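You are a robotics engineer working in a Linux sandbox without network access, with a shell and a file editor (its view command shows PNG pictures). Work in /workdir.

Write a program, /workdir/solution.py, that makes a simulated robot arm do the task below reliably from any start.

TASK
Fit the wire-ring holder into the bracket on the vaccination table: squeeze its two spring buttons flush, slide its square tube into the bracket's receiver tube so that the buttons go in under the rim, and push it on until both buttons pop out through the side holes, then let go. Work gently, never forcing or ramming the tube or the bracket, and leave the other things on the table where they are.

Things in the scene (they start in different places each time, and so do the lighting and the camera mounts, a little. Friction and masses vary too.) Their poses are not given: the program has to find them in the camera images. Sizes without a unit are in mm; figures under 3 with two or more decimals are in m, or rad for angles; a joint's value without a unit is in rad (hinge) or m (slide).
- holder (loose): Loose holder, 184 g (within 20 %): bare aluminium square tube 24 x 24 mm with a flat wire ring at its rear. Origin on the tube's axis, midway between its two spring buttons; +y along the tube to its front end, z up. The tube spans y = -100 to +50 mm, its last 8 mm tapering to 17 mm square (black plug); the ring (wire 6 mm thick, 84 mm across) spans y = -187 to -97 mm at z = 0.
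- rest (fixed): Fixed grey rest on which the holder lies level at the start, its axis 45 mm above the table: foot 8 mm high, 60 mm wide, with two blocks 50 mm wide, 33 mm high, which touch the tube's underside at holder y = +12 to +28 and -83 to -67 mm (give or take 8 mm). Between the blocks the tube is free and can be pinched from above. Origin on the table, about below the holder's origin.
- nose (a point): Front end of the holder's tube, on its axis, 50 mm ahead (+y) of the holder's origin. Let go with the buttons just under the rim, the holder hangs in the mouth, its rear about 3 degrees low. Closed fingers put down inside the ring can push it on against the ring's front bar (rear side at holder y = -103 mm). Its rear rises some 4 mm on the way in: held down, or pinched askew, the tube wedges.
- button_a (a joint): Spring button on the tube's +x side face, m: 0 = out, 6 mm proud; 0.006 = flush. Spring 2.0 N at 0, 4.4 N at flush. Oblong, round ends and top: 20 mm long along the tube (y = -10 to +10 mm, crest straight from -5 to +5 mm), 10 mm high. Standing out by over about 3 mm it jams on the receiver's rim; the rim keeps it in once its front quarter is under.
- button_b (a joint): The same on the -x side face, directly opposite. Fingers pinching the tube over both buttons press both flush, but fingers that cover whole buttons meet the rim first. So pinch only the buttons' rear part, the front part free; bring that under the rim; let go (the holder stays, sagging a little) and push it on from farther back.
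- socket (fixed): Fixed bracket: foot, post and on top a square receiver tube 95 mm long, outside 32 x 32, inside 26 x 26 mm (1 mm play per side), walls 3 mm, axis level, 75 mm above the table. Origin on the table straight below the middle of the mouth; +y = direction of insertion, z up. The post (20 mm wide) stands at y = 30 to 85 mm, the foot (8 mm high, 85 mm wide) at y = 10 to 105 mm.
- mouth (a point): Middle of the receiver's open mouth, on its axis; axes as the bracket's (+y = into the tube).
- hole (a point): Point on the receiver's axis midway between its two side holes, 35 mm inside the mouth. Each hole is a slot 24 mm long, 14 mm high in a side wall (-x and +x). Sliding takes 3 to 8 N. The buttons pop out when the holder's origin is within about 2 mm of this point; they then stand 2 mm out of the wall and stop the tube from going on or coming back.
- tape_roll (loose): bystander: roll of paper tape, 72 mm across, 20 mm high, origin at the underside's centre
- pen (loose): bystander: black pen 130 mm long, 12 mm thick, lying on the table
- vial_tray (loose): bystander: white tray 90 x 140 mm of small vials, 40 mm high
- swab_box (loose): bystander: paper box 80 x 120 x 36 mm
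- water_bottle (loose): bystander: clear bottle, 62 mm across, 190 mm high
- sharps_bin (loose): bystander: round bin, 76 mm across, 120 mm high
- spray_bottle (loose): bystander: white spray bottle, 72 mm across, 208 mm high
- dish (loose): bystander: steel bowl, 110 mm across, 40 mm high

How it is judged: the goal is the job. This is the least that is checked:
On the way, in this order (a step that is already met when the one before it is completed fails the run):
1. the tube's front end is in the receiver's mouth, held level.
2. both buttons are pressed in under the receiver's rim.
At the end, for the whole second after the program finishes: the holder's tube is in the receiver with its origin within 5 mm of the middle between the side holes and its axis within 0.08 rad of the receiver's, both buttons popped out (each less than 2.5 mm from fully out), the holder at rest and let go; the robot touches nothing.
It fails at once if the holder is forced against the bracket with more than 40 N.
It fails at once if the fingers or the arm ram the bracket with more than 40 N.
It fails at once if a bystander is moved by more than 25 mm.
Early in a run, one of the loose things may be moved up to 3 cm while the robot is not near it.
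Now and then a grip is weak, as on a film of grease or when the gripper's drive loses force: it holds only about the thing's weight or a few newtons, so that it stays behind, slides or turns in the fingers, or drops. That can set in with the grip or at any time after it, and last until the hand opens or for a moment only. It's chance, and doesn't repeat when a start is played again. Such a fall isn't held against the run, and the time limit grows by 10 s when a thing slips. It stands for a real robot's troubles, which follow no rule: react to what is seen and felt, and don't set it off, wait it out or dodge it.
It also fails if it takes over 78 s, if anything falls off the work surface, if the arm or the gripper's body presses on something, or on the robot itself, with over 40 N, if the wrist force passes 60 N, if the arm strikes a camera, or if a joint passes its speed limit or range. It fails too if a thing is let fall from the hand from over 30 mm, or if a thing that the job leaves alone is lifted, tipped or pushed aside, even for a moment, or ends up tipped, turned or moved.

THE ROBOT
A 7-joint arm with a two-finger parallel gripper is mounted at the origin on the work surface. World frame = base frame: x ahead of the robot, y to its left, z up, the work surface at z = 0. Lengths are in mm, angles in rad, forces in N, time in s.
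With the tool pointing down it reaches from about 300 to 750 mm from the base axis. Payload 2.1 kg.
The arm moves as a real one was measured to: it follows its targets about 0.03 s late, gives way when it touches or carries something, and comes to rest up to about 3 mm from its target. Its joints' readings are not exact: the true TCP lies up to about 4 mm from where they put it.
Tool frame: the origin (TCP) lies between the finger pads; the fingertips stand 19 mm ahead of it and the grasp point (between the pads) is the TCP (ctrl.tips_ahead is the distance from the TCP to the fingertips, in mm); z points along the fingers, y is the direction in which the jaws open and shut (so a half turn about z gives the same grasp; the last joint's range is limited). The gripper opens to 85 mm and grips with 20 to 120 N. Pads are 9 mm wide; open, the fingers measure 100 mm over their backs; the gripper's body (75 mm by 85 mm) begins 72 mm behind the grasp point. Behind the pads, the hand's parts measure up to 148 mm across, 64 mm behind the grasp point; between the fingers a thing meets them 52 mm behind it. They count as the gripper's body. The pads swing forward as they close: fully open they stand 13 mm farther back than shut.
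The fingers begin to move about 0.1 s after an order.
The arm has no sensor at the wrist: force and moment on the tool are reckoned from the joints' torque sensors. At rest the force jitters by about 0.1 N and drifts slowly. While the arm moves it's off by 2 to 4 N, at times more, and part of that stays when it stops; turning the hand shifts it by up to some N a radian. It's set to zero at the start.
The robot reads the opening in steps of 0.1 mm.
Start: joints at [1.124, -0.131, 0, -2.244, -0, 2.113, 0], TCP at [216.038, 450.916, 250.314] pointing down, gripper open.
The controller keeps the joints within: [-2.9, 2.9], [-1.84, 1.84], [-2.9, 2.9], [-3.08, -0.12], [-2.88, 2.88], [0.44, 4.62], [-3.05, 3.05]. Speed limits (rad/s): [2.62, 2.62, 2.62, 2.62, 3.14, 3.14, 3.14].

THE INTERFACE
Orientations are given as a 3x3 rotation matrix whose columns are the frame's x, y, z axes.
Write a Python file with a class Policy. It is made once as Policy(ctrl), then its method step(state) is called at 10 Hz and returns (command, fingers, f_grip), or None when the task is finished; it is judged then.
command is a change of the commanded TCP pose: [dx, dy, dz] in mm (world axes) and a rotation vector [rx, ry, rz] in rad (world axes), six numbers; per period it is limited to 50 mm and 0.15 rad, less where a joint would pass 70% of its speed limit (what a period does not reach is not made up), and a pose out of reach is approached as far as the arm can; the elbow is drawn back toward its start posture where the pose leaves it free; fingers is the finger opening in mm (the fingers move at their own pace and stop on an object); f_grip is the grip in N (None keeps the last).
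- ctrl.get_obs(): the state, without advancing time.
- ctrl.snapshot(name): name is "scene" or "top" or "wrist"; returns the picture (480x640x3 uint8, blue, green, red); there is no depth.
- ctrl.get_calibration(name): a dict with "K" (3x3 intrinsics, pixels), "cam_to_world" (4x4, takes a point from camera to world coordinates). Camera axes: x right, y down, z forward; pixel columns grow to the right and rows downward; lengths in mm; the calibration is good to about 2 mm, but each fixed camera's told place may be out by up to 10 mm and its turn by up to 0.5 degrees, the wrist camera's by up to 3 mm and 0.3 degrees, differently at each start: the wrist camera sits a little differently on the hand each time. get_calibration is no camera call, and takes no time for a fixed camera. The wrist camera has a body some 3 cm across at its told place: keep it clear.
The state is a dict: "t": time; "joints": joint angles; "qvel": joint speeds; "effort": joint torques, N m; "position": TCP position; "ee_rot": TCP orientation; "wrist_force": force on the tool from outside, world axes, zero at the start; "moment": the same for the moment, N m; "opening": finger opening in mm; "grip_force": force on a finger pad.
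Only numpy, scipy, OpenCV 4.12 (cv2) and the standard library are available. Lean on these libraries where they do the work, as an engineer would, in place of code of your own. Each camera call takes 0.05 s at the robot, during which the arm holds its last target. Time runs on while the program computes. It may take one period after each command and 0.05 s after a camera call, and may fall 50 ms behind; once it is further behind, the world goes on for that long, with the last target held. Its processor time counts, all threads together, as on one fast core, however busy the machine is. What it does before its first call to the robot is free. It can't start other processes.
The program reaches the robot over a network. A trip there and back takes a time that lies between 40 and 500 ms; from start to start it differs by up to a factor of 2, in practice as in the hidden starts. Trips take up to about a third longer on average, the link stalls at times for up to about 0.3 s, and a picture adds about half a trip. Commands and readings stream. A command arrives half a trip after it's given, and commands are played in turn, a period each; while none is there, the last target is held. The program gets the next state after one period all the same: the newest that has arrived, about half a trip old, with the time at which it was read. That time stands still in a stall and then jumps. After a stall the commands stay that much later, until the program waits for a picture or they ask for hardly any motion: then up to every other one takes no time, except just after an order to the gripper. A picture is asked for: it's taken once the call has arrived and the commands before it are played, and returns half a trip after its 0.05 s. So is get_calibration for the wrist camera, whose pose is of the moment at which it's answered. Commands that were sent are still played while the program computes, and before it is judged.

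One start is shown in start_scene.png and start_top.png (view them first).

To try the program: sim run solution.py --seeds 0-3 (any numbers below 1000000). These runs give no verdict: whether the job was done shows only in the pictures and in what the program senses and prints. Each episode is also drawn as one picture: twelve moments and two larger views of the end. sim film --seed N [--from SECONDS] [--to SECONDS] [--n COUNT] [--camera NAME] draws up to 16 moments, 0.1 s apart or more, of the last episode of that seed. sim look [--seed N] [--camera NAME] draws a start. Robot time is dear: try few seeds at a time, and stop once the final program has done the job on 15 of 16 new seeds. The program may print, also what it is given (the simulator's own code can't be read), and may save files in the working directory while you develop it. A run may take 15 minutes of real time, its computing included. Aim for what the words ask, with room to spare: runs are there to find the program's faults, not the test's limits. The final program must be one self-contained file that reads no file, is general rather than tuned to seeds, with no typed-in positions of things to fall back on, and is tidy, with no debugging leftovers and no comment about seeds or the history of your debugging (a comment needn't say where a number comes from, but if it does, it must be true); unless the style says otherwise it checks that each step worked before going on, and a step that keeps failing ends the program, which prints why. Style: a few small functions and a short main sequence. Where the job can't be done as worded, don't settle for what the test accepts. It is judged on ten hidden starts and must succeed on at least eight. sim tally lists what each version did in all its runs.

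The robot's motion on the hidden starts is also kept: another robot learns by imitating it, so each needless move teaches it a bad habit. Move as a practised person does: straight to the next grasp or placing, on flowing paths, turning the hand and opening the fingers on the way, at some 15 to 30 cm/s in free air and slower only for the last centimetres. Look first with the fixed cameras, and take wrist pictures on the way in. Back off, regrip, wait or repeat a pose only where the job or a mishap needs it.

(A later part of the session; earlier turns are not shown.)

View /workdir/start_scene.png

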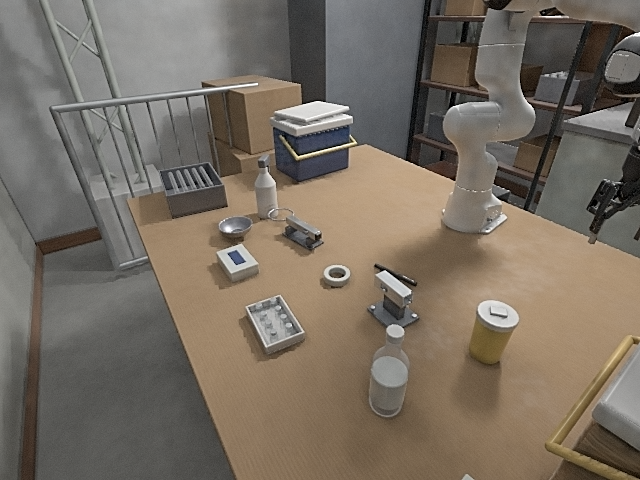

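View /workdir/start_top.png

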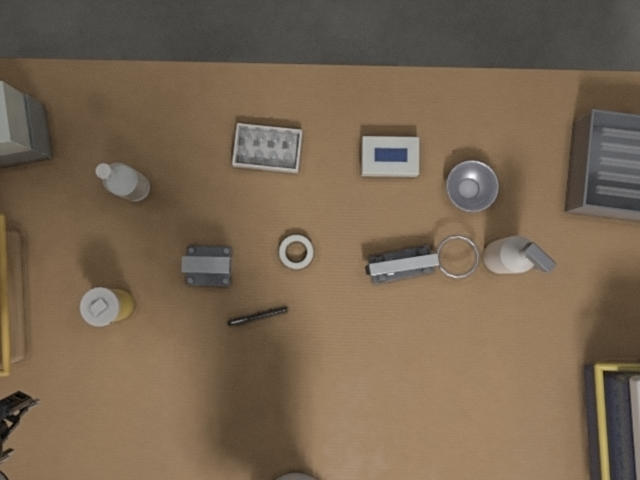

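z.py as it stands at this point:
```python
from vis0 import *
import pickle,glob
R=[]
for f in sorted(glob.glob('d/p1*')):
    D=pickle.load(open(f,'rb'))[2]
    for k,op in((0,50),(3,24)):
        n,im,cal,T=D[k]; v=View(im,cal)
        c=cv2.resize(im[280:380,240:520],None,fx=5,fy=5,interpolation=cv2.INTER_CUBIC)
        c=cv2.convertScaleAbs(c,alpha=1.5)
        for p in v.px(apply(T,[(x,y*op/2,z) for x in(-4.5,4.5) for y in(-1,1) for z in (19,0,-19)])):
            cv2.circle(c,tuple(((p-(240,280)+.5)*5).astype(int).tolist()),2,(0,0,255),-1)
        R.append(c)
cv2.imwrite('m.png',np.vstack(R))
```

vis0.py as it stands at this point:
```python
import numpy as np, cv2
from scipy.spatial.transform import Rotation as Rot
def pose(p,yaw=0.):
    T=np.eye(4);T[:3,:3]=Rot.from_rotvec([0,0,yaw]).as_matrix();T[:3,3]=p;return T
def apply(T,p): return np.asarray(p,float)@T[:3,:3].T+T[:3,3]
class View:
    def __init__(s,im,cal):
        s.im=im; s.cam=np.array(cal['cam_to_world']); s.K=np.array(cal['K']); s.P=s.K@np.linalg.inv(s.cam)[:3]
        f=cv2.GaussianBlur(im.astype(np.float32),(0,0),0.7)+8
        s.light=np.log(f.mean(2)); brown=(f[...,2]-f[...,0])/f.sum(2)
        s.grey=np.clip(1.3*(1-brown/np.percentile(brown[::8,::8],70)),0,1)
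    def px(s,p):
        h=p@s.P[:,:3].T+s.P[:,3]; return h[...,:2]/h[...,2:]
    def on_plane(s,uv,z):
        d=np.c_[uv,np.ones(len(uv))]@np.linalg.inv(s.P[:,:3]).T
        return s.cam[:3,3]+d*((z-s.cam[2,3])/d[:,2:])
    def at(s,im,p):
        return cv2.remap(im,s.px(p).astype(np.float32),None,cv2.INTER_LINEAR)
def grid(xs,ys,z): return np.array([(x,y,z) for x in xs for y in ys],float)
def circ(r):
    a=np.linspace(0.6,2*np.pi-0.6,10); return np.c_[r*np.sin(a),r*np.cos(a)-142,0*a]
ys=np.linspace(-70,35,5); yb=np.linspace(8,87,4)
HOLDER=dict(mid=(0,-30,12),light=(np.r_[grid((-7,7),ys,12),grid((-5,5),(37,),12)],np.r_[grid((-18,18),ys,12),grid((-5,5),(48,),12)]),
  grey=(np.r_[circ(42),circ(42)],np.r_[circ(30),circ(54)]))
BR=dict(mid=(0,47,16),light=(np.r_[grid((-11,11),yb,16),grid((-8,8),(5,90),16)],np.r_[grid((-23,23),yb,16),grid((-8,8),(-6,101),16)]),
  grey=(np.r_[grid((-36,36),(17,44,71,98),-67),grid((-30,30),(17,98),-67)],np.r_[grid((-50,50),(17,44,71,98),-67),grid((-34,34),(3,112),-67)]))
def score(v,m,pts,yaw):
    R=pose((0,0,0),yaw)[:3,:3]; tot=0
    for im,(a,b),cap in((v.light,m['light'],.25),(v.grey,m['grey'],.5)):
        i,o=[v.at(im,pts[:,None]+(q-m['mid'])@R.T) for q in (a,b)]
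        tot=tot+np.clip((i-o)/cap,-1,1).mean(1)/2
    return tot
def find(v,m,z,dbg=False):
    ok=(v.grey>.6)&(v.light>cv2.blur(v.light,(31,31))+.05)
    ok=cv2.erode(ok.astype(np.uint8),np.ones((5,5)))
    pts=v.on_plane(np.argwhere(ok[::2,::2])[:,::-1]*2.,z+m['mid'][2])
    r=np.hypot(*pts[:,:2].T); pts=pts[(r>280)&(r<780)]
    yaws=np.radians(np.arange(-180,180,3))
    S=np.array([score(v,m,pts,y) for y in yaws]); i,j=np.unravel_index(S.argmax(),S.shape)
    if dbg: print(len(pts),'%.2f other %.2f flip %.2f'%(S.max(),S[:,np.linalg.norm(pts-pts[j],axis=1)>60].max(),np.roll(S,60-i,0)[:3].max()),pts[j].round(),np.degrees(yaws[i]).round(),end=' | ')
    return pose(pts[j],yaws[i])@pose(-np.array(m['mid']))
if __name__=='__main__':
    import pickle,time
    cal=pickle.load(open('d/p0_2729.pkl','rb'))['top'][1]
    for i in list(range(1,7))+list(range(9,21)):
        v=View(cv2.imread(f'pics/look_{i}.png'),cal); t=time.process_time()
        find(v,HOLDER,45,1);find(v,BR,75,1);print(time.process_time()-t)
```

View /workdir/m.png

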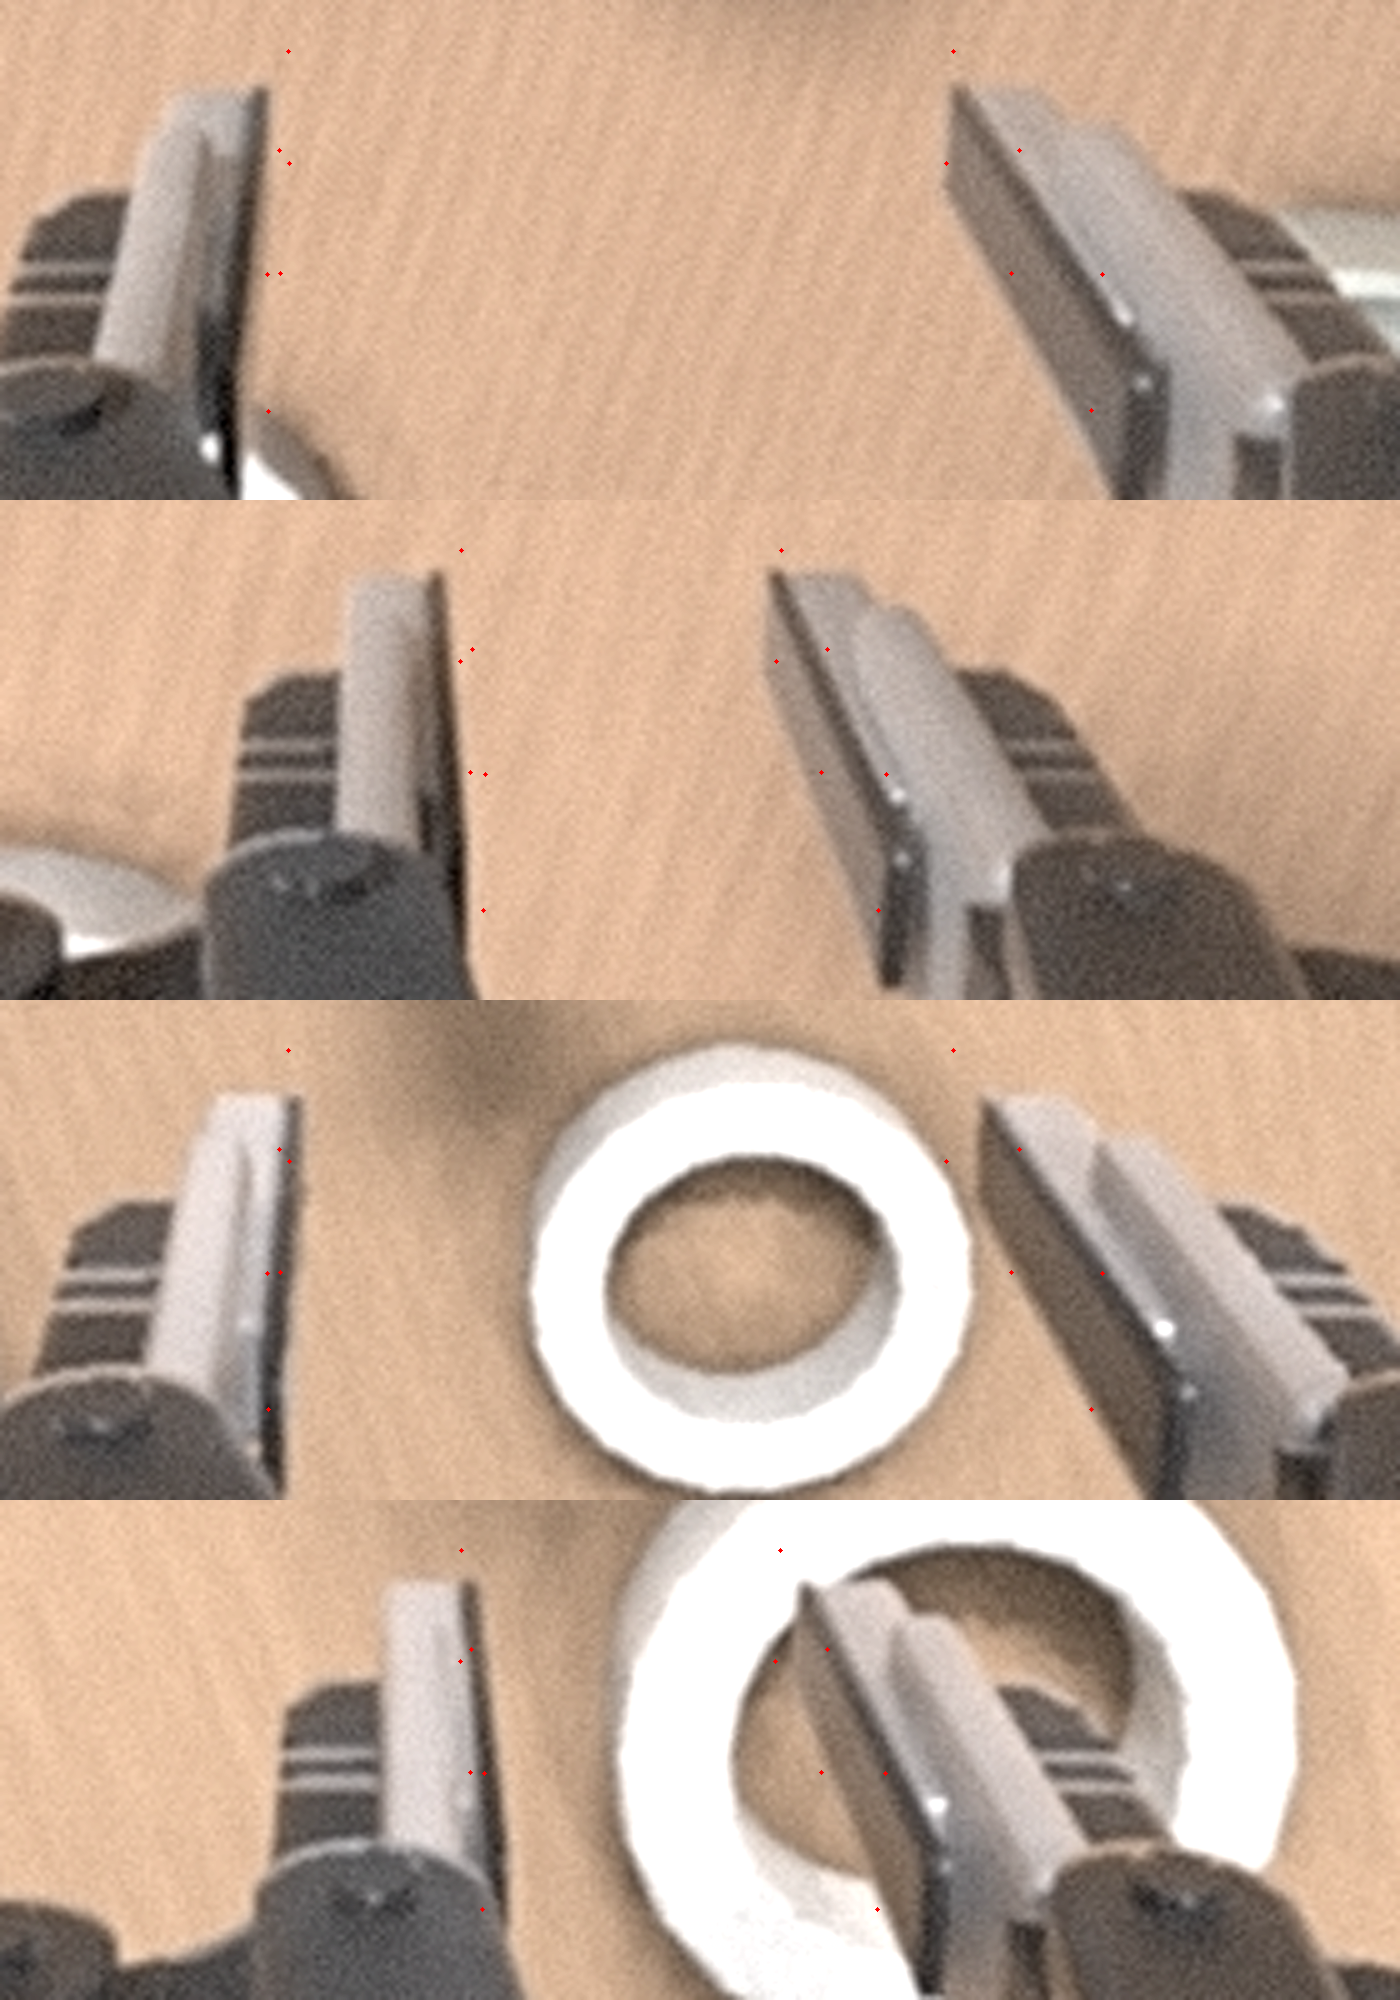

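```bash
cd /workdir; cat > vis.py <<'E'
"""Fit the wire-ring holder into the bracket: pinch its buttons, enter the tube, push it home by the ring.

Units are mm, rad, N and s. Poses are 4x4 matrices.
"""
import cv2
import numpy as np
from scipy.interpolate import BPoly
from scipy.optimize import least_squares
from scipy.spatial.transform import Rotation

inv, norm = np.linalg.inv, np.linalg.norm


# ---------------------------------------------------------------- geometry

def pose(x=0.0, y=0.0, z=0.0, pitch=0.0, roll=0.0, yaw=0.0):
    T = np.eye(4)
    T[:3, :3] = Rotation.from_rotvec([pitch, roll, yaw]).as_matrix()
    T[:3, 3] = x, y, z
    return T


def coords(T):
    """The six arguments of pose() that give T."""
    return np.r_[T[:3, 3], Rotation.from_matrix(T[:3, :3]).as_rotvec()]


def apply(T, points):
    return np.asarray(points) @ T[:3, :3].T + T[:3, 3]


def levelled(T, z):
    """T's place and heading, lying level at height z."""
    return pose(T[0, 3], T[1, 3], z, yaw=np.arctan2(-T[0, 1], T[1, 1]))


# ---------------------------------------------------------------- outlines
# A row of an outline holds a point on an edge, the edge's direction, its outward normal, and the
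# weights of (log brightness, greyness) by which the inside stands out from the outside.

METAL, GREY, DARK = (1.0, 0.6), (0.0, 0.5), (-1.0, 0.5)


def edge(a, b, outward, look, n):
    along = np.subtract(b, a) / norm(np.subtract(b, a))
    return np.array([[*p, *along, *outward, *look] for p in np.linspace(a, b, n)])


def sides(x, y0, y1, z, look, n):
    return np.vstack([edge((s * x, y0, z), (s * x, y1, z), (s, 0, 0), look, n) for s in (-1, 1)])


def end(x, y, z, outward, look, n):
    return edge((-x, y, z), (x, y, z), (0, outward, 0), look, n)


def ring(radius, outward):
    angles = np.linspace(0.6, 2 * np.pi - 0.6, 8)
    return np.array([[radius * s, radius * c - 142, 0, c, -s, 0, outward * s, outward * c, 0, *GREY]
                     for s, c in zip(np.sin(angles), np.cos(angles))])


def open_finger(s,op=85.4,sw=13):
    y, z = s * (op/2+.2), 19-sw
    return np.vstack([edge((-4.5, y + s, z), (-4.5, y + 5 * s, z), (-1, 0, 0), DARK, 8),
                      edge((-2.5, y, z), (3, y, z), (0, -s, 0), DARK, 4),
                      edge((4.5, y, z - 2), (4.5, y, z - 16), (0, -s, 0), DARK, 6)])


FINGERS = np.vstack([open_finger(-1), open_finger(1)])
TUBE = np.vstack([sides(12, -45, 39, 12, METAL, 16), end(9, 42, 12, 1, METAL, 10)])
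HOLDER = np.vstack([sides(12, -90, 36, 12, METAL, 7), end(6, 42, 12, 1, METAL, 3),
                    ring(45, 1), ring(39, -1)])
MOUTH = np.vstack([sides(16, 2, 60, 16, METAL, 20), end(13, 0, 16, -1, METAL, 12)])
BRACKET = np.vstack([sides(16, 8, 87, 16, METAL, 5), end(8, 0, 16, -1, METAL, 2), end(8, 95, 16, 1, METAL, 2),
                     sides(42.5, 17, 98, -67, GREY, 4), end(34, 10, -67, -1, GREY, 2),
                     end(34, 105, -67, 1, GREY, 2)])


# ---------------------------------------------------------------- vision

class View:
    """A picture as (log brightness, greyness against the brown table), with its camera."""

    def __init__(self, picture, K, camera):
        self.eye, self.P = camera[:3, 3], np.asarray(K) @ inv(camera)[:3]
        blue, green, red = cv2.split(cv2.GaussianBlur(picture.astype(np.float32), (0, 0), 0.7) + 8)
        total = blue + green + red
        brown = (red - blue) / total
        grey = np.clip(1.3 * (1 - brown / np.percentile(brown[::8, ::8], 70)), 0, 1)
        self.features = cv2.merge([np.log(total), grey.astype(np.float32)])

    def pixels(self, points):
        h = apply(self.P, points)
        return h[..., :2] / h[..., 2:]

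    def sample(self, pixels):
        """Features at an (n, m, 2) array of pixels; NaN outside the picture."""
        return cv2.remap(self.features, pixels.astype(np.float32), None, cv2.INTER_LINEAR,
                         borderValue=(np.nan, np.nan))

    def metal_spots(self, z):
        """Points at height z, within the arm's reach, that look like bare metal."""
        light, grey = cv2.split(self.features)
        mask = (grey > 0.6) & (light > cv2.blur(light, (31, 31)) + 0.03)
        rows, cols = np.nonzero(cv2.erode(mask.astype(np.uint8), np.ones((5, 5)))[::2, ::2])
        rays = np.c_[2 * cols, 2 * rows, np.ones(len(rows))] @ inv(self.P[:, :3]).T
        spots = self.eye + rays * (z - self.eye[2]) / rays[:, 2:]
        return spots[abs(norm(spots[:, :2], axis=1) - 525) < 250]


def contrast(view, outline, T, shifts=np.zeros((1, 3)), gap=3.0):
    """How well the outline shows at T, moved by each of the world shifts: 1 is every edge clear."""
    inner, outer = (view.sample(view.pixels(shifts[:, None] + apply(T, outline[:, :3] + g * outline[:, 6:9])))
                    for g in (-gap, gap))
    step = np.clip(np.einsum("spf,pf->sp", inner - outer, outline[:, 9:]) / 0.25, -1, 1)
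    return np.nansum(step, axis=1) / np.maximum(np.isfinite(step).sum(axis=1), len(outline) / 2)


def search(view, outline, poses, shifts):
    """The best of all poses, each moved by all world shifts."""
    scores = np.array([contrast(view, outline, T, shifts) for T in poses])
    i, j = np.unravel_index(scores.argmax(), scores.shape)
    return pose(*shifts[j]) @ poses[i]


def find_edges(view, outline, T, reach):
    """Outline points with an edge within reach pixels, that edge's pixel and its normal."""
    points = apply(T, outline[:, :3])
    at = view.pixels(points)
    along, out = (view.pixels(points + outline[:, k:k + 3] @ T[:3, :3].T) - at for k in (3, 6))
    along /= norm(along, axis=1, keepdims=True)
    out -= along * (out * along).sum(axis=1, keepdims=True)
    out /= norm(out, axis=1, keepdims=True)
    steps = np.arange(-reach - 1, reach + 1.01, 0.125)
    line = at[:, None] + steps[:, None] * out[:, None]
    profile = np.mean([view.sample(line + k * along[:, None]) for k in (-2, -1, 0, 1, 2)], axis=0)
    profile = np.einsum("psf,pf->ps", profile, outline[:, 9:])
    drop = profile[:, :-16] - profile[:, 16:]
    found = drop.max(axis=1) > 0.05
    at += out * steps[drop.argmax(axis=1) + 8, None]
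    return outline[found, :3], at[found], out[found]


def refine(views, outline, T, slack, reaches=(10, 5, 3)):
    """Fit the outline to the pictures' edges; slack is how freely each of T's coordinates may change."""
    change = np.zeros(6)
    for reach in reaches:
        edges = [(view, *find_edges(view, outline, T @ pose(*change * slack), reach)) for view in views]

        def misfit(c):
            moved = T @ pose(*c * slack)
            return np.concatenate([((view.pixels(apply(moved, p)) - at) * out).sum(axis=1)
                                   for view, p, at, out in edges] + [0.3 * c])

        change = least_squares(misfit, change, loss="soft_l1", f_scale=0.3, max_nfev=15).x
    return T @ pose(*change * slack)


def find_on_table(view, outline, z, spot):
    """Pose of a level thing anywhere on the table; spot is a point in the middle of its metal top."""
    poses = [pose(yaw=a) @ inv(pose(*spot)) for a in np.radians(np.arange(0, 360, 4))]
    T = search(view, outline, poses, view.metal_spots(z + spot[2]))
    return refine([view], outline, T, (5, 5, 0, 0, 0, 0.1), reaches=(3, 2))


def find_near(view, outline, guess, span, turns):
    """Pose of a thing that lies within span of the guess, turned by about one of turns."""
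    steps = np.arange(-span, span + 1, 3.0)
    shifts = np.array([(x, y, 0) for x in steps for y in steps])
    T = search(view, outline, [guess @ pose(yaw=a) for a in turns], shifts)
    return refine([view], outline, T, (5, 5, 5, 0, 0, 0.05))
E
cat > t1.py <<'E'
from vis import *
import pickle,time,glob
np.set_printoptions(precision=2,suppress=True,linewidth=200)
def c(T): return coords(T)*[1,1,1,57.3,57.3,57.3]
cal=pickle.load(open('d/p0_2729.pkl','rb'))['top'][1]
for i in list(range(1,7))+list(range(9,21)):
    v=View(cv2.imread(f'pics/look_{i}.png'),cal['K'],cal['cam_to_world']); t=time.process_time()
    for o,z,sp in((HOLDER,45,(0,-30,12)),(BRACKET,75,(0,47,16))):
        t=time.process_time();T=find_on_table(v,o,z,sp);t=time.process_time()-t
        s=v.metal_spots(z+sp[2]); far=norm(s-apply(T,sp),axis=1)>50; A=np.radians(np.arange(0,360,4))
        S=np.array([contrast(v,o,pose(yaw=a)@inv(pose(*sp)),s) for a in A])
        print(c(T)[[0,1,5]],'%.2f best %.2f other %.2f flip %.2f t %.2f'%(contrast(v,o,T)[0],S.max(),S[:,far].max(),S[np.cos(A)<.5][:,~far].max(),t),end=' | ')
    print()
for f in sorted(glob.glob('d/p0*')):
    im,cal=pickle.load(open(f,'rb'))['wrist']
    T=np.eye(4);T[:3,:3]=Rotation.from_matrix([[ 0.432,  0.902, -0.001],[ 0.902, -0.432, -0.002],[-0.002,  0.   , -1.   ]]).as_matrix();T[:3,3]=[215.594, 449.977, 249.694]
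    v=View(im,cal['K'],inv(T)@cal['cam_to_world']);F=refine([v],FINGERS,np.eye(4),(3,3,3,0,0,.005),(14,5,3));print(f,c(F),contrast(v,FINGERS,F,gap=1))
for f in sorted(glob.glob('d/p1*')):
    H,B,D=pickle.load(open(f,'rb'))
    for n,im,cal,T in D:
        if n in('b0','h1','b1'):
            a=(50,3.1) if n!='b1' else(24,.1)
            v=View(im,cal['K'],inv(T)@cal['cam_to_world']);F=refine([v],np.vstack([open_finger(-1,*a),open_finger(1,*a)]),np.eye(4),(3,3,3,0,0,.005),(14,5,3));print('   F',c(F))
            if n=='b0':F0=F
        v=View(im,cal['K'],T@inv(F0)@inv(T)@cal['cam_to_world']); o,g=(TUBE,H) if n[0]=='h' else (MOUTH,B)
        t=time.process_time();X=find_near(v,o,g,45,(-.1,-.05,0,.05,.1));print(n,c(X),contrast(v,o,X),time.process_time()-t)
E
OMP_NUM_THREADS=1 python3 t1.py
```

```text
[ 495.56 -162.77   -3.43] 0.91 best 0.90 other 0.63 flip 0.58 t 0.27 | [539.69 185.14  18.1 ] 1.00 best 0.99 other 0.60 flip 0.77 t 0.25 | 
[ 539.27 -165.22  -19.24] 0.92 best 0.91 other 0.41 flip 0.52 t 0.24 | [526.11  83.64 -15.68] 0.96 best 0.97 other 0.54 flip 0.78 t 0.20 | 
[ 501.5  -170.66  -12.99] 0.88 best 0.85 other 0.58 flip 0.54 t 0.30 | [519.19 102.73   2.51] 0.98 best 0.99 other 0.48 flip 0.76 t 0.25 | 
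[ 521.72 -163.14  -11.01] 0.88 best 0.85 other 0.61 flip 0.51 t 0.32 | [564.87 134.33 -14.82] 1.00 best 1.00 other 0.57 flip 0.77 t 0.25 | 
[ 483.66 -152.96  -18.82] 0.83 best 0.81 other 0.62 flip 0.52 t 0.27 | [579.03 157.98  -6.98] 0.98 best 0.96 other 0.63 flip 0.76 t 0.21 | 
[ 554.29 -148.22   -4.48] 0.92 best 0.88 other 0.56 flip 0.54 t 0.26 | [532.83 124.22  -4.98] 1.00 best 1.00 other 0.54 flip 0.77 t 0.22 | 
[ 498.71 -143.96   10.92] 0.94 best 0.87 other 0.42 flip 0.54 t 0.28 | [555.75 142.55 -11.75] 0.99 best 1.00 other 0.66 flip 0.77 t 0.23 | 
[ 550.9  -175.58   -7.12] 0.86 best 0.80 other 0.61 flip 0.51 t 0.29 | [527.36 158.88  10.21] 0.99 best 0.98 other 0.65 flip 0.77 t 0.25 | 
[ 523.98 -131.93   13.65] 0.86 best 0.79 other 0.40 flip 0.50 t 0.30 | [573.45  97.01  11.35] 0.99 best 1.00 other 0.61 flip 0.76 t 0.24 | 
[ 522.37 -218.46   15.15] 0.96 best 0.85 other 0.55 flip 0.52 t 0.24 | [581.99  74.48 -11.49] 0.98 best 0.97 other 0.51 flip 0.78 t 0.20 | 
[ 511.29 -135.68  -13.56] 0.84 best 0.81 other 0.42 flip 0.52 t 0.21 | [517.51 103.32 -18.6 ] 0.97 best 0.95 other 0.47 flip 0.75 t 0.19 | 
[ 522.25 -195.6   -14.49] 0.98 best 0.91 other 0.39 flip 0.52 t 0.26 | [527.26 157.26 -13.1 ] 1.00 best 0.97 other 0.56 flip 0.77 t 0.20 | 
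[ 500.4  -122.04  -15.84] 0.88 best 0.89 other 0.45 flip 0.56 t 0.25 | [588.11 146.94  -8.14] 0.97 best 0.96 other 0.44 flip 0.76 t 0.20 | 
[ 519.83 -175.79    6.98] 0.94 best 0.90 other 0.43 flip 0.50 t 0.24 | [564.45  97.48  15.23] 1.00 best 1.00 other 0.54 flip 0.79 t 0.20 | 
[ 521.11 -190.22   -1.07] 0.95 best 0.94 other 0.53 flip 0.52 t 0.25 | [542.97 149.46 -16.03] 0.99 best 0.98 other 0.62 flip 0.77 t 0.20 | 
[ 469.82 -135.79    0.73] 0.97 best 0.92 other 0.45 flip 0.54 t 0.23 | [547.63  61.29  -3.35] 1.00 best 0.98 other 0.55 flip 0.77 t 0.19 | 
[ 493.69 -172.35    4.5 ] 0.80 best 0.75 other 0.61 flip 0.54 t 0.28 | [583.11  95.63  -5.85] 1.00 best 1.00 other 0.60 flip 0.77 t 0.24 | 
[ 580.91 -157.37    6.39] 0.91 best 0.86 other 0.61 flip 0.55 t 0.22 | [535.82 146.35 -15.65] 0.92 best 0.92 other 0.52 flip 0.70 t 0.19 | 
d/p0_2729.pkl [-1.44  3.35 -8.59  0.    0.   -0.29] [0.78]
d/p0_53680.pkl [-0.58  0.32 -7.82  0.    0.   -0.47] [0.8]
   F [-0.29  1.95 -5.47  0.    0.   -0.36]
b0 [544.92 170.1   67.64   0.     0.    17.65] [0.98] 0.025140888999999333
   F [ 0.32  1.75 -4.56  0.    0.   -0.27]
h1 [ 498.9  -181.1    22.33    0.      0.     -3.19] [1.] 0.022839916999998877
h2 [ 499.6  -181.3    23.01    0.      0.     -3.44] [1.] 0.025647079000002293
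   F [ -6.86   1.34 -23.44   0.     0.     0.24]
b1 [544.86 171.85  68.13   0.     0.    17.91] [0.94] 0.02935287400000064
b2 [545.22 171.15  66.62   0.     0.    17.88] [0.94] 0.02965023399999822
b3 [545.08 171.68  67.54   0.     0.    17.82] [0.93] 0.030946346000000347
   F [ 1.   -1.05 -3.33  0.    0.    0.99]
b0 [516.17 111.68  70.12   0.     0.   -15.52] [0.83] 0.026684110999998012
   F [ 1.17 -1.01 -2.12  0.    0.    1.1 ]
h1 [ 527.37 -128.98   26.53    0.      0.    -18.93] [0.97] 0.0240746680000008
h2 [ 524.13 -138.45   29.03    0.      0.    -18.9 ] [0.83] 0.026536499999998853
   F [ 4.27 -2.33  5.41  0.    0.   -0.34]
b1 [514.84 112.93  65.23   0.     0.   -15.49] [0.97] 0.030968365999999747
b2 [515.47 111.67  65.12   0.     0.   -15.2 ] [0.85] 0.02706097099999738
b3 [515.5  115.68  86.38   0.     0.   -15.53] [0.85] 0.03135427599999829
```

```bash
cd /workdir; cat > z.py <<'E'
from vis import *
import pickle,glob
R=[]
def zz(im,x,y,w=110,h=80,k=6): return cv2.resize(im[y:y+h,x:x+w],None,fx=k,fy=k,interpolation=cv2.INTER_CUBIC)
for f in sorted(glob.glob('d/p0*')):
    im=pickle.load(open(f,'rb'))['wrist'][0]; im=cv2.convertScaleAbs(im,alpha=1.5)
    R.append(np.hstack([zz(im,160,300),zz(im,470,300),zz(im,200,400)]))
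for f in sorted(glob.glob('d/p1*')):
    D=pickle.load(open(f,'rb'))[2]
    R.append(np.hstack([zz(D[2][1],300,160),zz(D[2][1],290,250),zz(D[4][1],305,170)]))
cv2.imwrite('m.png',np.vstack(R))
E
python3 z.py
```

View /workdir/m.png

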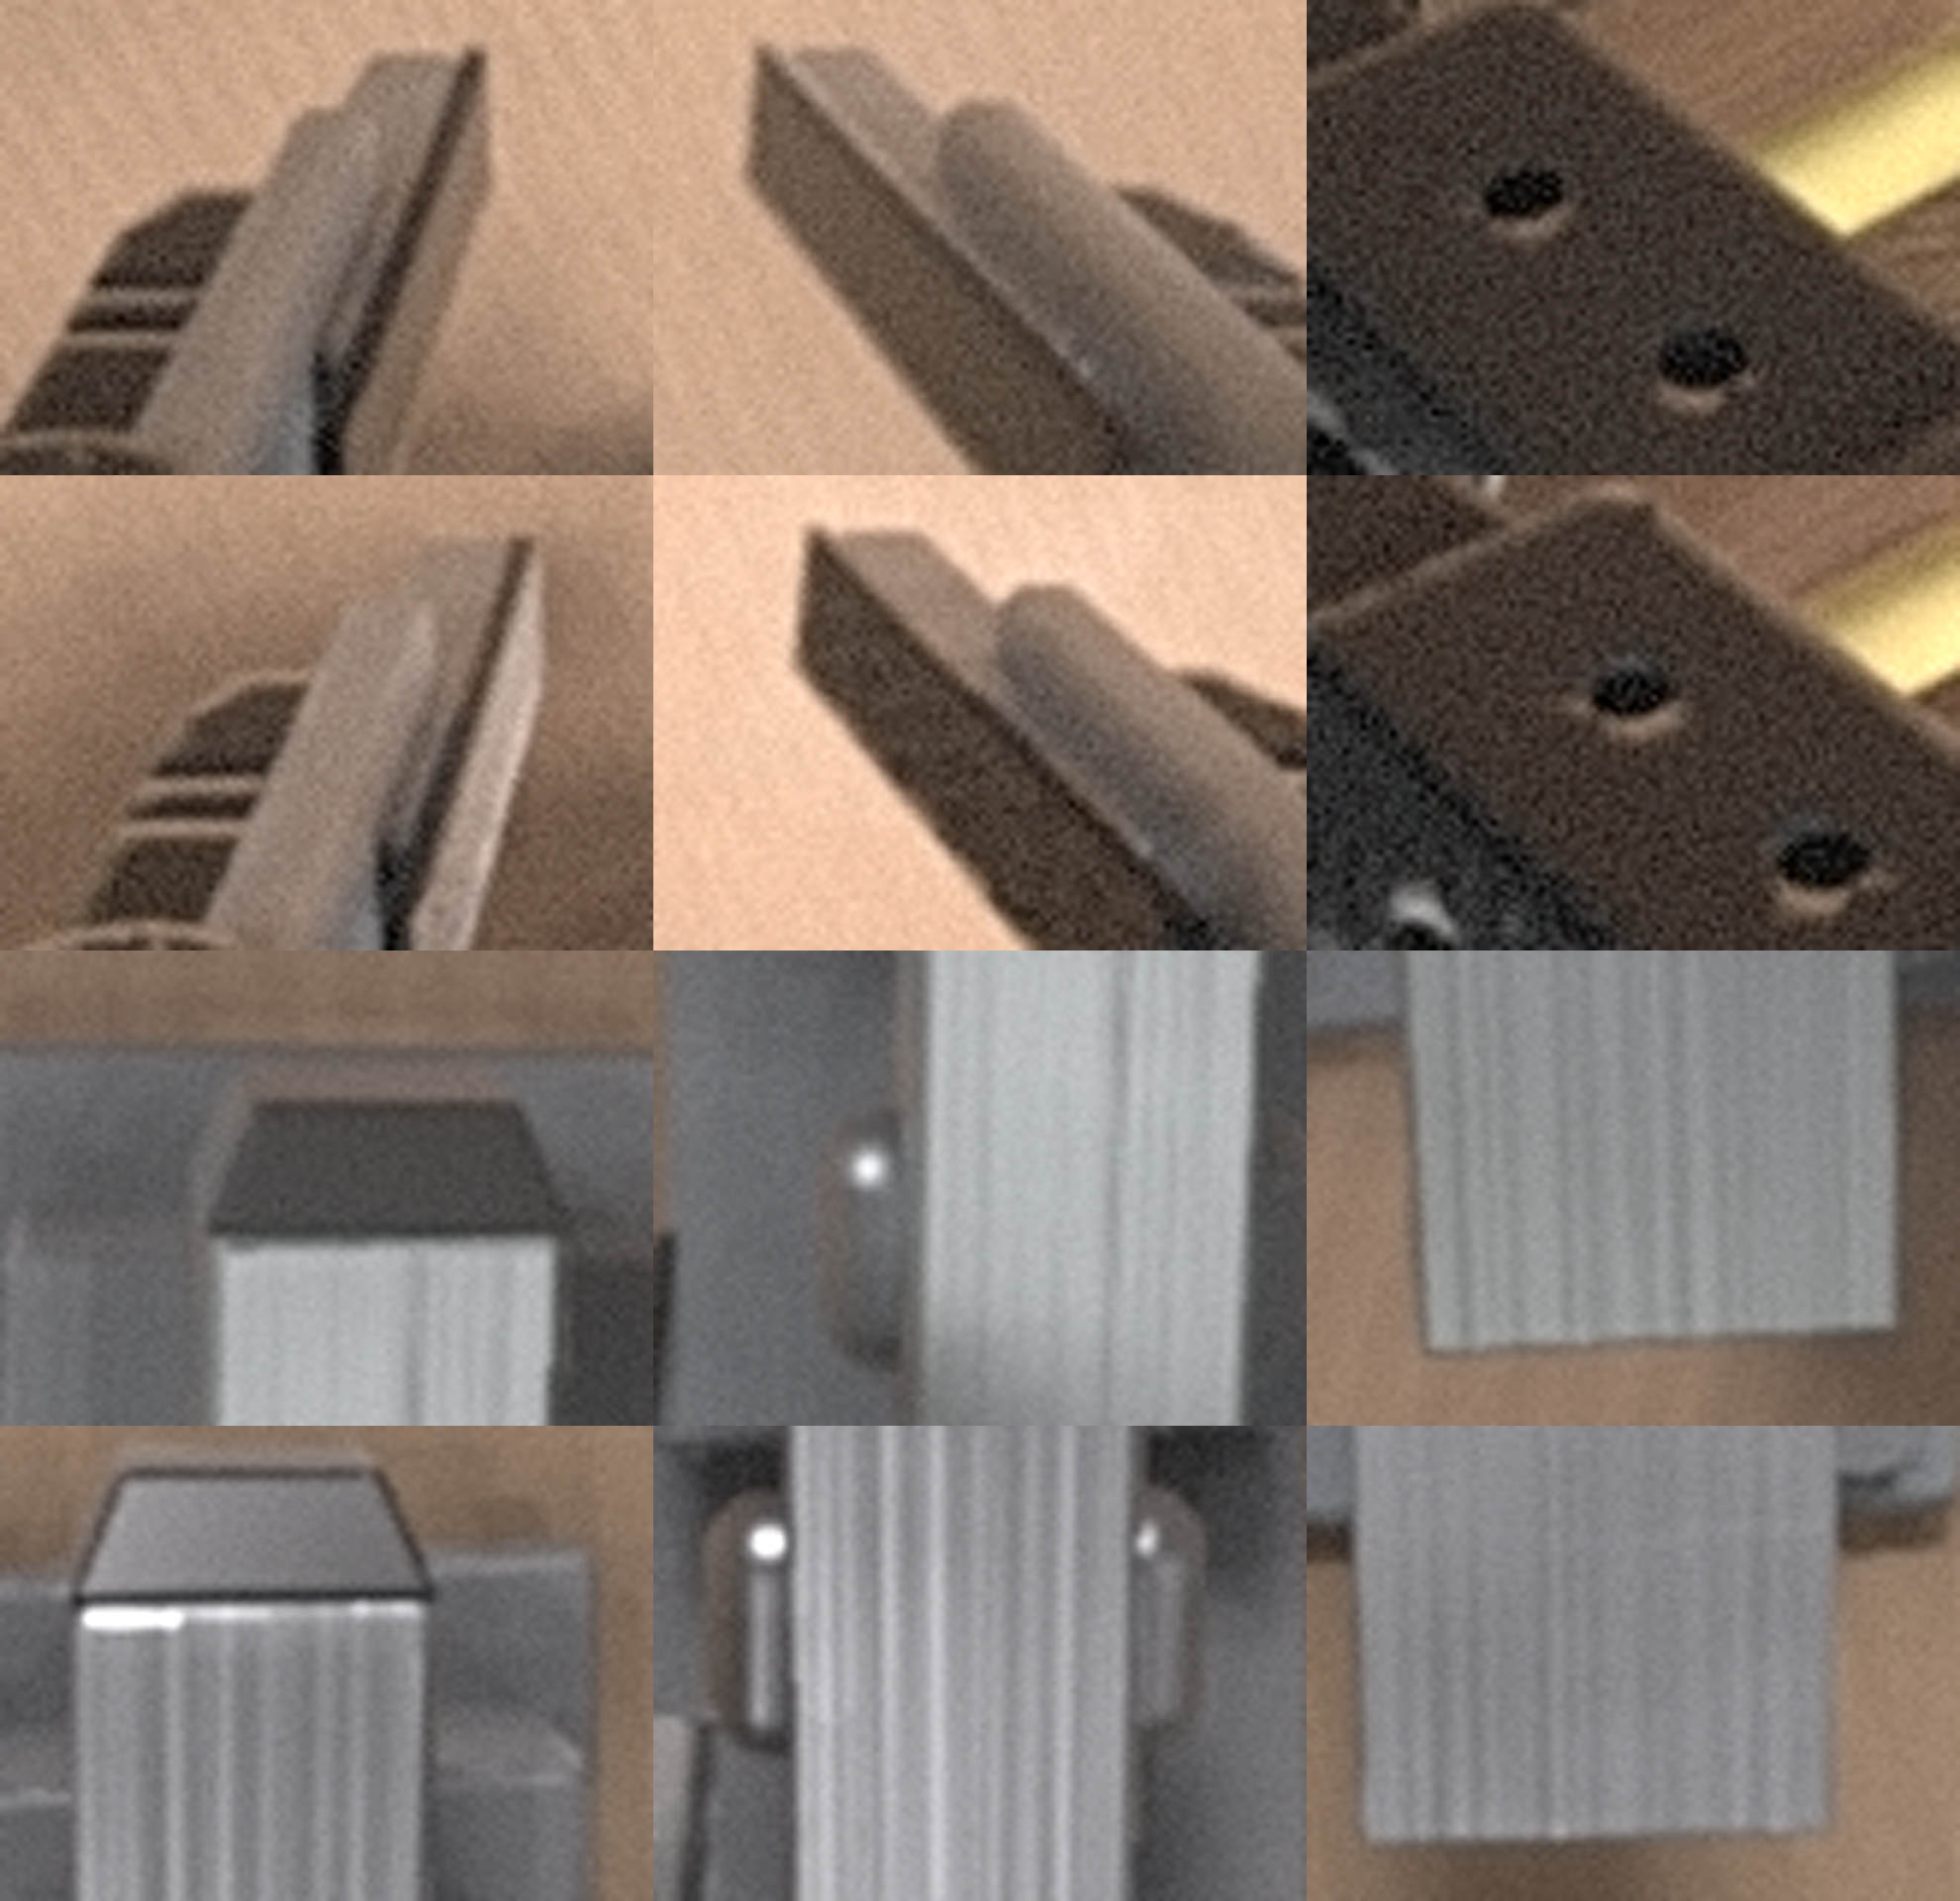

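```bash
cd /workdir; python3 - <<'E'
s=open('vis.py').read()
a=s.index('def open_finger'); b=s.index('HOLDER = ')
s=s[:a]+'''def open_finger(s,op=85.4,sw=13):
    y, z = op/2, 19-sw
    return np.vstack([edge((-4.5, s * (y + 0.7), z), (-4.5, s * (y + 4), z), (-1, 0, 0), DARK, 5),
                      edge((-4.5, s * (y + 1.2), z - 2), (-4.5, s * (y + 1.2), z - 25), (0, s, 0), DARK, 10),
                      edge((-7.7, s * (y + 10), z - 26.5), (-7.7, s * (y + 11), z - 26.5), (-1, 0, 0), DARK, 3)])


FINGERS = np.vstack([open_finger(-1), open_finger(1)])
TUBE_END = end(9, 41.3, 12, 1, METAL, 12)
TUBE = np.vstack([sides(11.2, -45, 39, 12, METAL, 16), TUBE_END])
PLUG = np.vstack([TUBE_END, end(7, 50, 8.5, 1, DARK, 6)]
                 + [edge((s * 11.3, 43.5, 11.3), (s * 9, 49, 9), (s, 0, 0), DARK, 3) for s in (-1, 1)])
'''+s[b:]
s=s.replace('(-1.0, 0.5)','(-1.0, 0.0)').replace('sides(16, 2, 60, 16, METAL, 20), end(13, 0, 16','sides(15.5, 2, 60, 16, METAL, 20), end(13, 0.3, 16')
s=s[:s.index('def find_near')]+'''def find_near(view, outline, guess, span):
    """Pose of a thing that lies within span of the guess."""
    steps = np.arange(-span, span + 1, 3.0)
    shifts = np.array([(x, y, 0) for x in steps for y in steps])
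    T = search(view, outline, [guess @ pose(yaw=a) for a in np.linspace(-1, 1, 11) * span / 180], shifts)
    return refine([view], outline, T, (5, 5, 5, 0, 0, 0.05))


def find_tube(view, guess, span):
    T = find_near(view, TUBE, guess, span)
    T = search(view, PLUG, [T], np.outer(np.arange(-20, 20, 0.25), T[:3, 1]), gap=0.6)
    return refine([view], TUBE, T, (5, 5, 5, 0, 0, 0.05), reaches=(3,))
'''
s=s.replace('def search(view, outline, poses, shifts)','def search(view, outline, poses, shifts, gap=3.0)').replace('T, shifts) for T','T, shifts, gap) for T')
open('vis.py','w').write(s)
t=open('t1.py').read()
t=t.replace('list(range(1,7))+list(range(9,21))','[]').replace("X=find_near(v,o,g,45,(-.1,-.05,0,.05,.1))","X=find_near(v,o,g,45) if n[0]=='b' else find_tube(v,g,45)").replace("contrast(v,o,X),","contrast(v,o,X),contrast(v,PLUG,X,gap=.6),").replace('(14,5,3)','(12,6,3)')
open('t1.py','w').write(t)
E
OMP_NUM_THREADS=1 python3 t1.py
```

```text
d/p0_2729.pkl [ 1.96  1.39 -0.    0.    0.   -0.13] [0.99]
d/p0_53680.pkl [ 2.44 -1.57 -0.2   0.    0.   -0.23] [0.93]
   F [ 1.38  1.26 -1.35  0.    0.   -0.07]
b0 [542.64 173.75  81.1    0.     0.    18.03] [0.98] [-0.] 0.05725339600000001
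   F [ 1.7   1.34 -1.33  0.    0.   -0.13]
h1 [ 497.12 -176.03   43.28    0.      0.     -2.88] [1.] [0.95] 0.044854331000000025
h2 [ 497.86 -176.23   40.57    0.      0.     -2.96] [1.] [0.99] 0.04921402699999994
   F [ 1.18  1.4  -1.74  0.    0.   -0.68]
b1 [542.84 173.3   77.11   0.     0.    18.16] [0.95] [0.01] 0.05098560899999993
b2 [543.04 173.6   76.75   0.     0.    18.17] [0.95] [-0.01] 0.049099066999999996
b3 [543.04 173.18  76.37   0.     0.    18.12] [0.94] [0.] 0.05825260700000001
   F [ 2.98 -1.16  0.57  0.    0.    0.44]
b0 [516.73 115.92  82.47   0.     0.   -15.96] [0.82] [0.] 0.046143763999999976
   F [ 2.69 -1.09 -0.42  0.    0.    0.35]
h1 [ 524.73 -134.06   47.73    0.      0.    -19.53] [0.76] [0.67] 0.04442949100000004
h2 [ 524.93 -133.69   46.04    0.      0.    -19.4 ] [0.8] [0.86] 0.042993048999999894
   F [ 2.6  -1.11 -0.17  0.    0.    0.12]
b1 [515.48 115.2   74.59   0.     0.   -15.89] [0.98] [-0.] 0.05179559999999994
b2 [515.92 114.96  75.03   0.     0.   -15.89] [0.86] [0.] 0.05520935399999993
b3 [516.06 117.84  94.22   0.     0.   -16.18] [0.85] [-0.03] 0.054859032999999835
```

```bash
cd /workdir; python3 - <<'E'
s=open('vis.py').read()
s=s[:s.index('def find_near')]+'''def find_near(view, outline, guess, span):
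    """Pose of a thing that lies within span of the guess."""
    T = guess
    for reach, step, turn in ((span, 3.0, span / 200), (5, 0.7, 0.06)):
        steps = np.arange(-reach, reach + step / 2, step)
        shifts = np.array([(x, y, 0) for x in steps for y in steps])
        T = search(view, outline, [T @ pose(yaw=a) for a in np.linspace(-turn, turn, 9)], shifts, max(step, 1))
    return refine([view], outline, T, (5, 5, 2, 0, 0, 0.05), reaches=(4, 3))


def find_tube(view, guess, span):
    T = find_near(view, TUBE, guess, span)
    T = search(view, PLUG, [T], np.outer(np.arange(-20, 20, 0.25), T[:3, 1]), gap=0.6)
    return refine([view], TUBE, T, (5, 5, 2, 0, 0, 0.05), reaches=(3,))
'''
open('vis.py','w').write(s)
E
OMP_NUM_THREADS=1 python3 t1.py | grep -v F
cat > mot.py <<'E'

import pickle
np.set_printoptions(precision=2,suppress=True,linewidth=200)
def c(T): return coords(T)*[1,1,1,57.3,57.3,57.3]
TOOL = np.array([[0, -1, 0, 0], [-1, 0, 0, 0], [0, 0, -1, 0], [0, 0, 0, 1.0]])
class Policy:
    def __init__(self, ctrl):
        self.ctrl, self.state = ctrl, ctrl.get_obs()
        self.target, self.opening = self.hand(), 85
        self.script = self.run(); self.L=[]; self.I=[]; self.tag=''
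    def step(self, state):
        self.state = state
        r=next(self.script, None)
        self.L.append((self.tag,dict(state),self.target.copy(),self.hand()))
        if r is None: pickle.dump((self.L,self.I,self.B),open('d/r_%d.pkl'%self.B[0,3],'wb'))
        return r
    def hand(self):
        T = pose(*self.state["position"]); T[:3, :3] = self.state["ee_rot"]
        return T @ TOOL
    def command(self, T):
        delta = np.r_[T[:3, 3] - self.target[:3, 3], coords(T @ inv(self.target))[3:]]
        self.target = T
        return delta, self.opening, 80
    def wait(self,n):
        for _ in range(n): yield self.command(self.target)
    def glide(self, *poses, speed=280):
        curve = BPoly(np.array([[coords(T)] for T in (self.target, *poses)]), [0, 1])
        u = np.linspace(0, 1, 100); d = np.diff(curve(u), axis=0)
        t = np.r_[0, np.cumsum(np.maximum(norm(d[:, :3], axis=1) / speed, norm(d[:, 3:], axis=1) / 1.35))]
        steps = np.convolve(np.ones(int(t[-1] * 10) + 1), np.hanning(7)[1:-1])
        for s in np.cumsum(steps) / steps.sum():
            yield self.command(pose(*curve(np.interp(s * t[-1], t, u))))
    def look(self):
        yield from self.wait(1)
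        im = self.ctrl.snapshot("wrist"); self.state = self.ctrl.get_obs()
        self.I.append((self.tag,im,self.K,self.hand() @ self.mount,self.hand()))
        return View(im, self.K, self.hand() @ self.mount)
    def slide(self, goal, speed, limit):
        f0=self.state['wrist_force'].copy()
        for cmd in self.glide(goal,speed=speed):
            yield cmd
            if norm(self.state['wrist_force']-f0)>limit: print('force stop');return
    def run(self):
        cal = self.ctrl.get_calibration("top")
        top = View(self.ctrl.snapshot("top"), cal["K"], cal["cam_to_world"])
        cal = self.ctrl.get_calibration("wrist"); self.K=cal['K']
        told = inv(self.hand() @ TOOL) @ cal["cam_to_world"]
        F=refine([View(self.ctrl.snapshot("wrist"), self.K, told)],FINGERS,np.eye(4),(3,3,1,0,0,.001),(12,6,3)); print('F',c(F))
        self.mount = TOOL @ inv(F) @ told
        H=find_on_table(top,HOLDER,45,(0,-30,12)); B=self.B=find_on_table(top,BRACKET,75,(0,47,16)); print(c(H),c(B))
        self.opening=55; self.tag='fly'
        yield from self.glide(H@pose(0,-7.5,200),H@pose(0,-7.5,55))
        v=yield from self.look(); H=find_tube(v,H,48); print('H',c(H)); H=levelled(H,45)
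        self.target=self.hand(); self.tag='down'
        yield from self.glide(H@pose(0,-7.5,45),H@pose(0,-7.5,35),H@pose(0,-7.5,7),speed=120)
        self.opening=0; self.tag='close'
        yield from self.wait(10)
        def inh(v):
            X=find_tube(v,self.hand()@pose(0,7.5,-7),6); X2=refine([v],TUBE,X,(5,5,5,.2,0,.05),(3,3))
            print(self.tag,'inhand',c(inv(self.hand())@X),c(inv(self.hand())@X2)); return inv(self.hand())@X
        v=yield from self.look(); inh(v); gz=self.hand()[2,3]-45
        self.tag='lift'
        yield from self.glide(pose(z=25)@self.target)
        v=yield from self.look(); inh(v); self.tag='carry'
        yield from self.glide(pose(z=45)@self.target,B@pose(0,-75,40))
        v=yield from self.look(); G=inh(v); B=find_near(v,MOUTH,B,27); print('B',c(B)); B=self.B=levelled(B,75); G=levelled(G,-gz)
        self.target=self.hand(); self.tag='pre'
        yield from self.glide(B@pose(0,-68,0)@inv(G),B@pose(0,-54,0)@inv(G),speed=120)
        def rel(v):
            G=inh(v);B2=find_near(v,MOUTH,B,6);print('  B',c(B2),'rel',c(inv(B2)@self.hand()@G))
        v=yield from self.look(); rel(v); self.tag='ins'
        yield from self.slide(B@pose(0,-10,0)@inv(G),20,14)
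        yield from self.slide(B@pose(-G[0,3],-2.5,gz),6,16)
        v=yield from self.look(); rel(v); self.tag='rel'
        yield from self.glide(B@pose(-G[0,3],-6.5,gz))
        self.opening=45
        yield from self.wait(6)
        v=yield from self.look(); rel(v); self.tag='back'
        yield from self.glide(B@pose(0,-20,60),B@pose(0,-100,45))
        self.opening=0
        yield from self.glide(B@pose(0,-125,45),B@pose(0,-115,2),speed=100)
        v=yield from self.look(); self.tag='push'
        yield from self.slide(B@pose(0,-68,7),12,18)
        v=yield from self.look(); self.tag='out'
        yield from self.glide(B@pose(0,-90,10),B@pose(0,-90,60),B@pose(0,-40,80))
        v=yield from self.look()
E
cat vis.py mot.py > probe2.py; sim run probe2.py --seeds 3-4
cat > show.py <<'E'
import pickle,sys,numpy as np,cv2
from vis import *
np.set_printoptions(precision=1,suppress=True,linewidth=200,sign=' ',floatmode='fixed')
L,I,B=pickle.load(open(sys.argv[1],'rb'))[:3]
for tag,s,tg,h in L:
    if tag in sys.argv[2:] or 'all' in sys.argv[2:]:
        print(tag,'%.2f'%s['t'],(inv(B)@tg)[:3,3],coords(inv(B)@h)*[1,1,1,57.3,57.3,57.3],'F',s['wrist_force']@B[:3,:3],'M',10*s['moment']@B[:3,:3],'%.1f %.0f'%(s['opening'],s['grip_force']))
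P=[cv2.putText(i[1].copy(),i[0],(10,30),0,1,(0,255,255),2) for i in I]
while len(P)%3:P.append(P[0]*0)
cv2.imwrite('m.png',np.vstack([np.hstack(P[k:k+3]) for k in range(0,len(P),3)]))
E
ls d
```

```text
d/p0_2729.pkl [ 1.96  1.39 -0.    0.    0.   -0.13] [0.99]
d/p0_53680.pkl [ 2.44 -1.57 -0.2   0.    0.   -0.23] [0.93]
b0 [542.65 173.69  80.93   0.     0.    18.  ] [0.98] [-0.] 0.04864513600000009
h1 [ 497.1  -176.01   43.4     0.      0.     -2.89] [1.] [0.94] 0.04541825199999994
h2 [ 497.85 -176.22   40.67    0.      0.     -2.97] [1.] [0.99] 0.046773654
b1 [542.85 173.31  77.09   0.     0.    18.18] [0.95] [0.01] 0.052638010999999985
b2 [543.06 173.58  76.68   0.     0.    18.18] [0.95] [-0.01] 0.04893161699999993
b3 [543.04 173.18  76.34   0.     0.    18.12] [0.94] [0.01] 0.05383231199999994
b0 [516.73 115.86  82.29   0.     0.   -15.94] [0.82] [0.] 0.046731064000000044
h1 [ 524.73 -134.05   47.75    0.      0.    -19.52] [0.76] [0.66] 0.044863621999999936
h2 [ 524.94 -133.72   45.88    0.      0.    -19.41] [0.8] [0.87] 0.04327048999999994
b1 [515.48 115.19  74.61   0.     0.   -15.88] [0.98] [-0.] 0.050463217999999976
b2 [515.91 114.96  75.04   0.     0.   -15.89] [0.86] [0.] 0.04791222400000006
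b3 [515.54 115.39  74.72   0.     0.   -15.83] [0.98] [-0.04] 0.05139085999999993
seed 3: ran (26.81 s, 0.63 s of it while the program computed)
  peaks (forces smoothed over 0.04 s; joint_speed as a share of its limit): {'wrist_N': 7.08, 'joint_speed': 0.28}
  printed:
    F [ 0.61 -0.89 -1.38  0.    0.    0.05]
    [ 480.1  -180.79   45.      0.      0.    -13.14] [499.1  104.86  75.     0.     0.     2.79]
    H [ 475.9  -172.53   49.94    0.      0.    -13.23]
    close inhand [-1.34  6.66 -9.24 -0.   -0.   -1.51] [-1.32  5.38 -5.66 -6.49  0.09 -1.33]
    lift inhand [ 1.21  7.06 -6.32  0.   -0.   -0.16] [-0.17 10.52 -0.27  7.33 -0.01  1.21]
    carry inhand [-0.35  6.58 -9.46  0.   -0.    0.41] [  0.12   8.14 -11.93   5.5    0.02   1.45]
    B [495.21 108.18  80.56   0.     0.     3.54]
    pre inhand [-0.74  6.75 -8.27  0.   -0.   -0.09] [-0.67  6.66 -8.2  -0.35  0.    0.03]
      B [495.52 109.41  78.69   0.     0.     3.48] rel [ -0.86 -55.19  -3.83   0.     0.23  -0.45]
    ins inhand [-4.43  5.71  8.53 -0.    0.    0.07] [-4.45  5.71  8.69 -4.17 -0.   -0.1 ]
      B [495.62 111.45  78.41   0.     0.     3.45] rel [-4.54 -5.34 13.99 -0.31 -0.01  0.2 ]
    rel inhand [-3.15 22.95 -3.65  0.    0.    3.88] [-3.05 22.11  0.95 14.03  0.47  4.22]
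      B [495.69 111.29  78.61   0.     0.     3.59] rel [-2.68 12.94  1.84 -0.25 -0.07  3.85]
seed 4: ran (26.67 s, 0.67 s of it while the program computed)
  peaks (forces smoothed over 0.04 s; joint_speed as a share of its limit): {'wrist_N': 6.48, 'joint_speed': 0.32}
  printed:
    F [ 0.05 -0.73  1.86  0.    0.    0.03]
    [ 529.57 -167.5    45.      0.      0.    -13.71] [588.55 136.28  75.     0.     0.   -17.32]
    H [ 530.41 -170.88   50.82    0.      0.    -12.45]
    close inhand [-0.79  6.53 -6.57  0.    0.    0.82] [-0.75  6.72 -6.83  0.74  0.01  0.89]
    lift inhand [-0.69  6.38 -6.38  0.    0.    0.76] [-0.7   6.37 -6.4  -0.01 -0.    0.75]
    carry inhand [-0.67  6.56 -7.14 -0.    0.    0.6 ] [-0.96  6.09 -5.63 -2.27 -0.01  0.09]
    B [589.83 133.44  77.41   0.     0.   -16.44]
    pre inhand [-0.66  6.55 -7.19 -0.   -0.    0.61] [-0.76  6.34 -6.72 -0.87 -0.    0.44]
      B [590.55 133.61  76.04   0.     0.   -16.75] rel [  0.11 -54.56   0.11   0.01   0.04   0.29]
    ins inhand [ -3.73 -10.77   8.89   0.    -0.     1.35] [ -3.78 -10.76   9.59  -2.06  -0.02   1.3 ]
      B [591.32 136.05  77.16   0.     0.   -16.66] rel [ -3.52 -21.84  15.46  -0.46   0.12   1.61]
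    rel inhand [-3.64 28.65 -1.25  0.   -0.    3.24] [-3.7  27.18  5.67 17.91  0.51  4.29]
      B [591.37 135.94  77.47   0.     0.   -16.43] rel [-3.11 18.97  5.22 -0.27 -0.    3.23]
seed 3 drawn, picture: /workdir/pics/film_6_3.png
seed 4 drawn, picture: /workdir/pics/film_6_4.png
2 run
p0_2729.pkl
p0_53680.pkl
p1_495.pkl
p1_534.pkl
r_495.pkl
r_589.pkl
```

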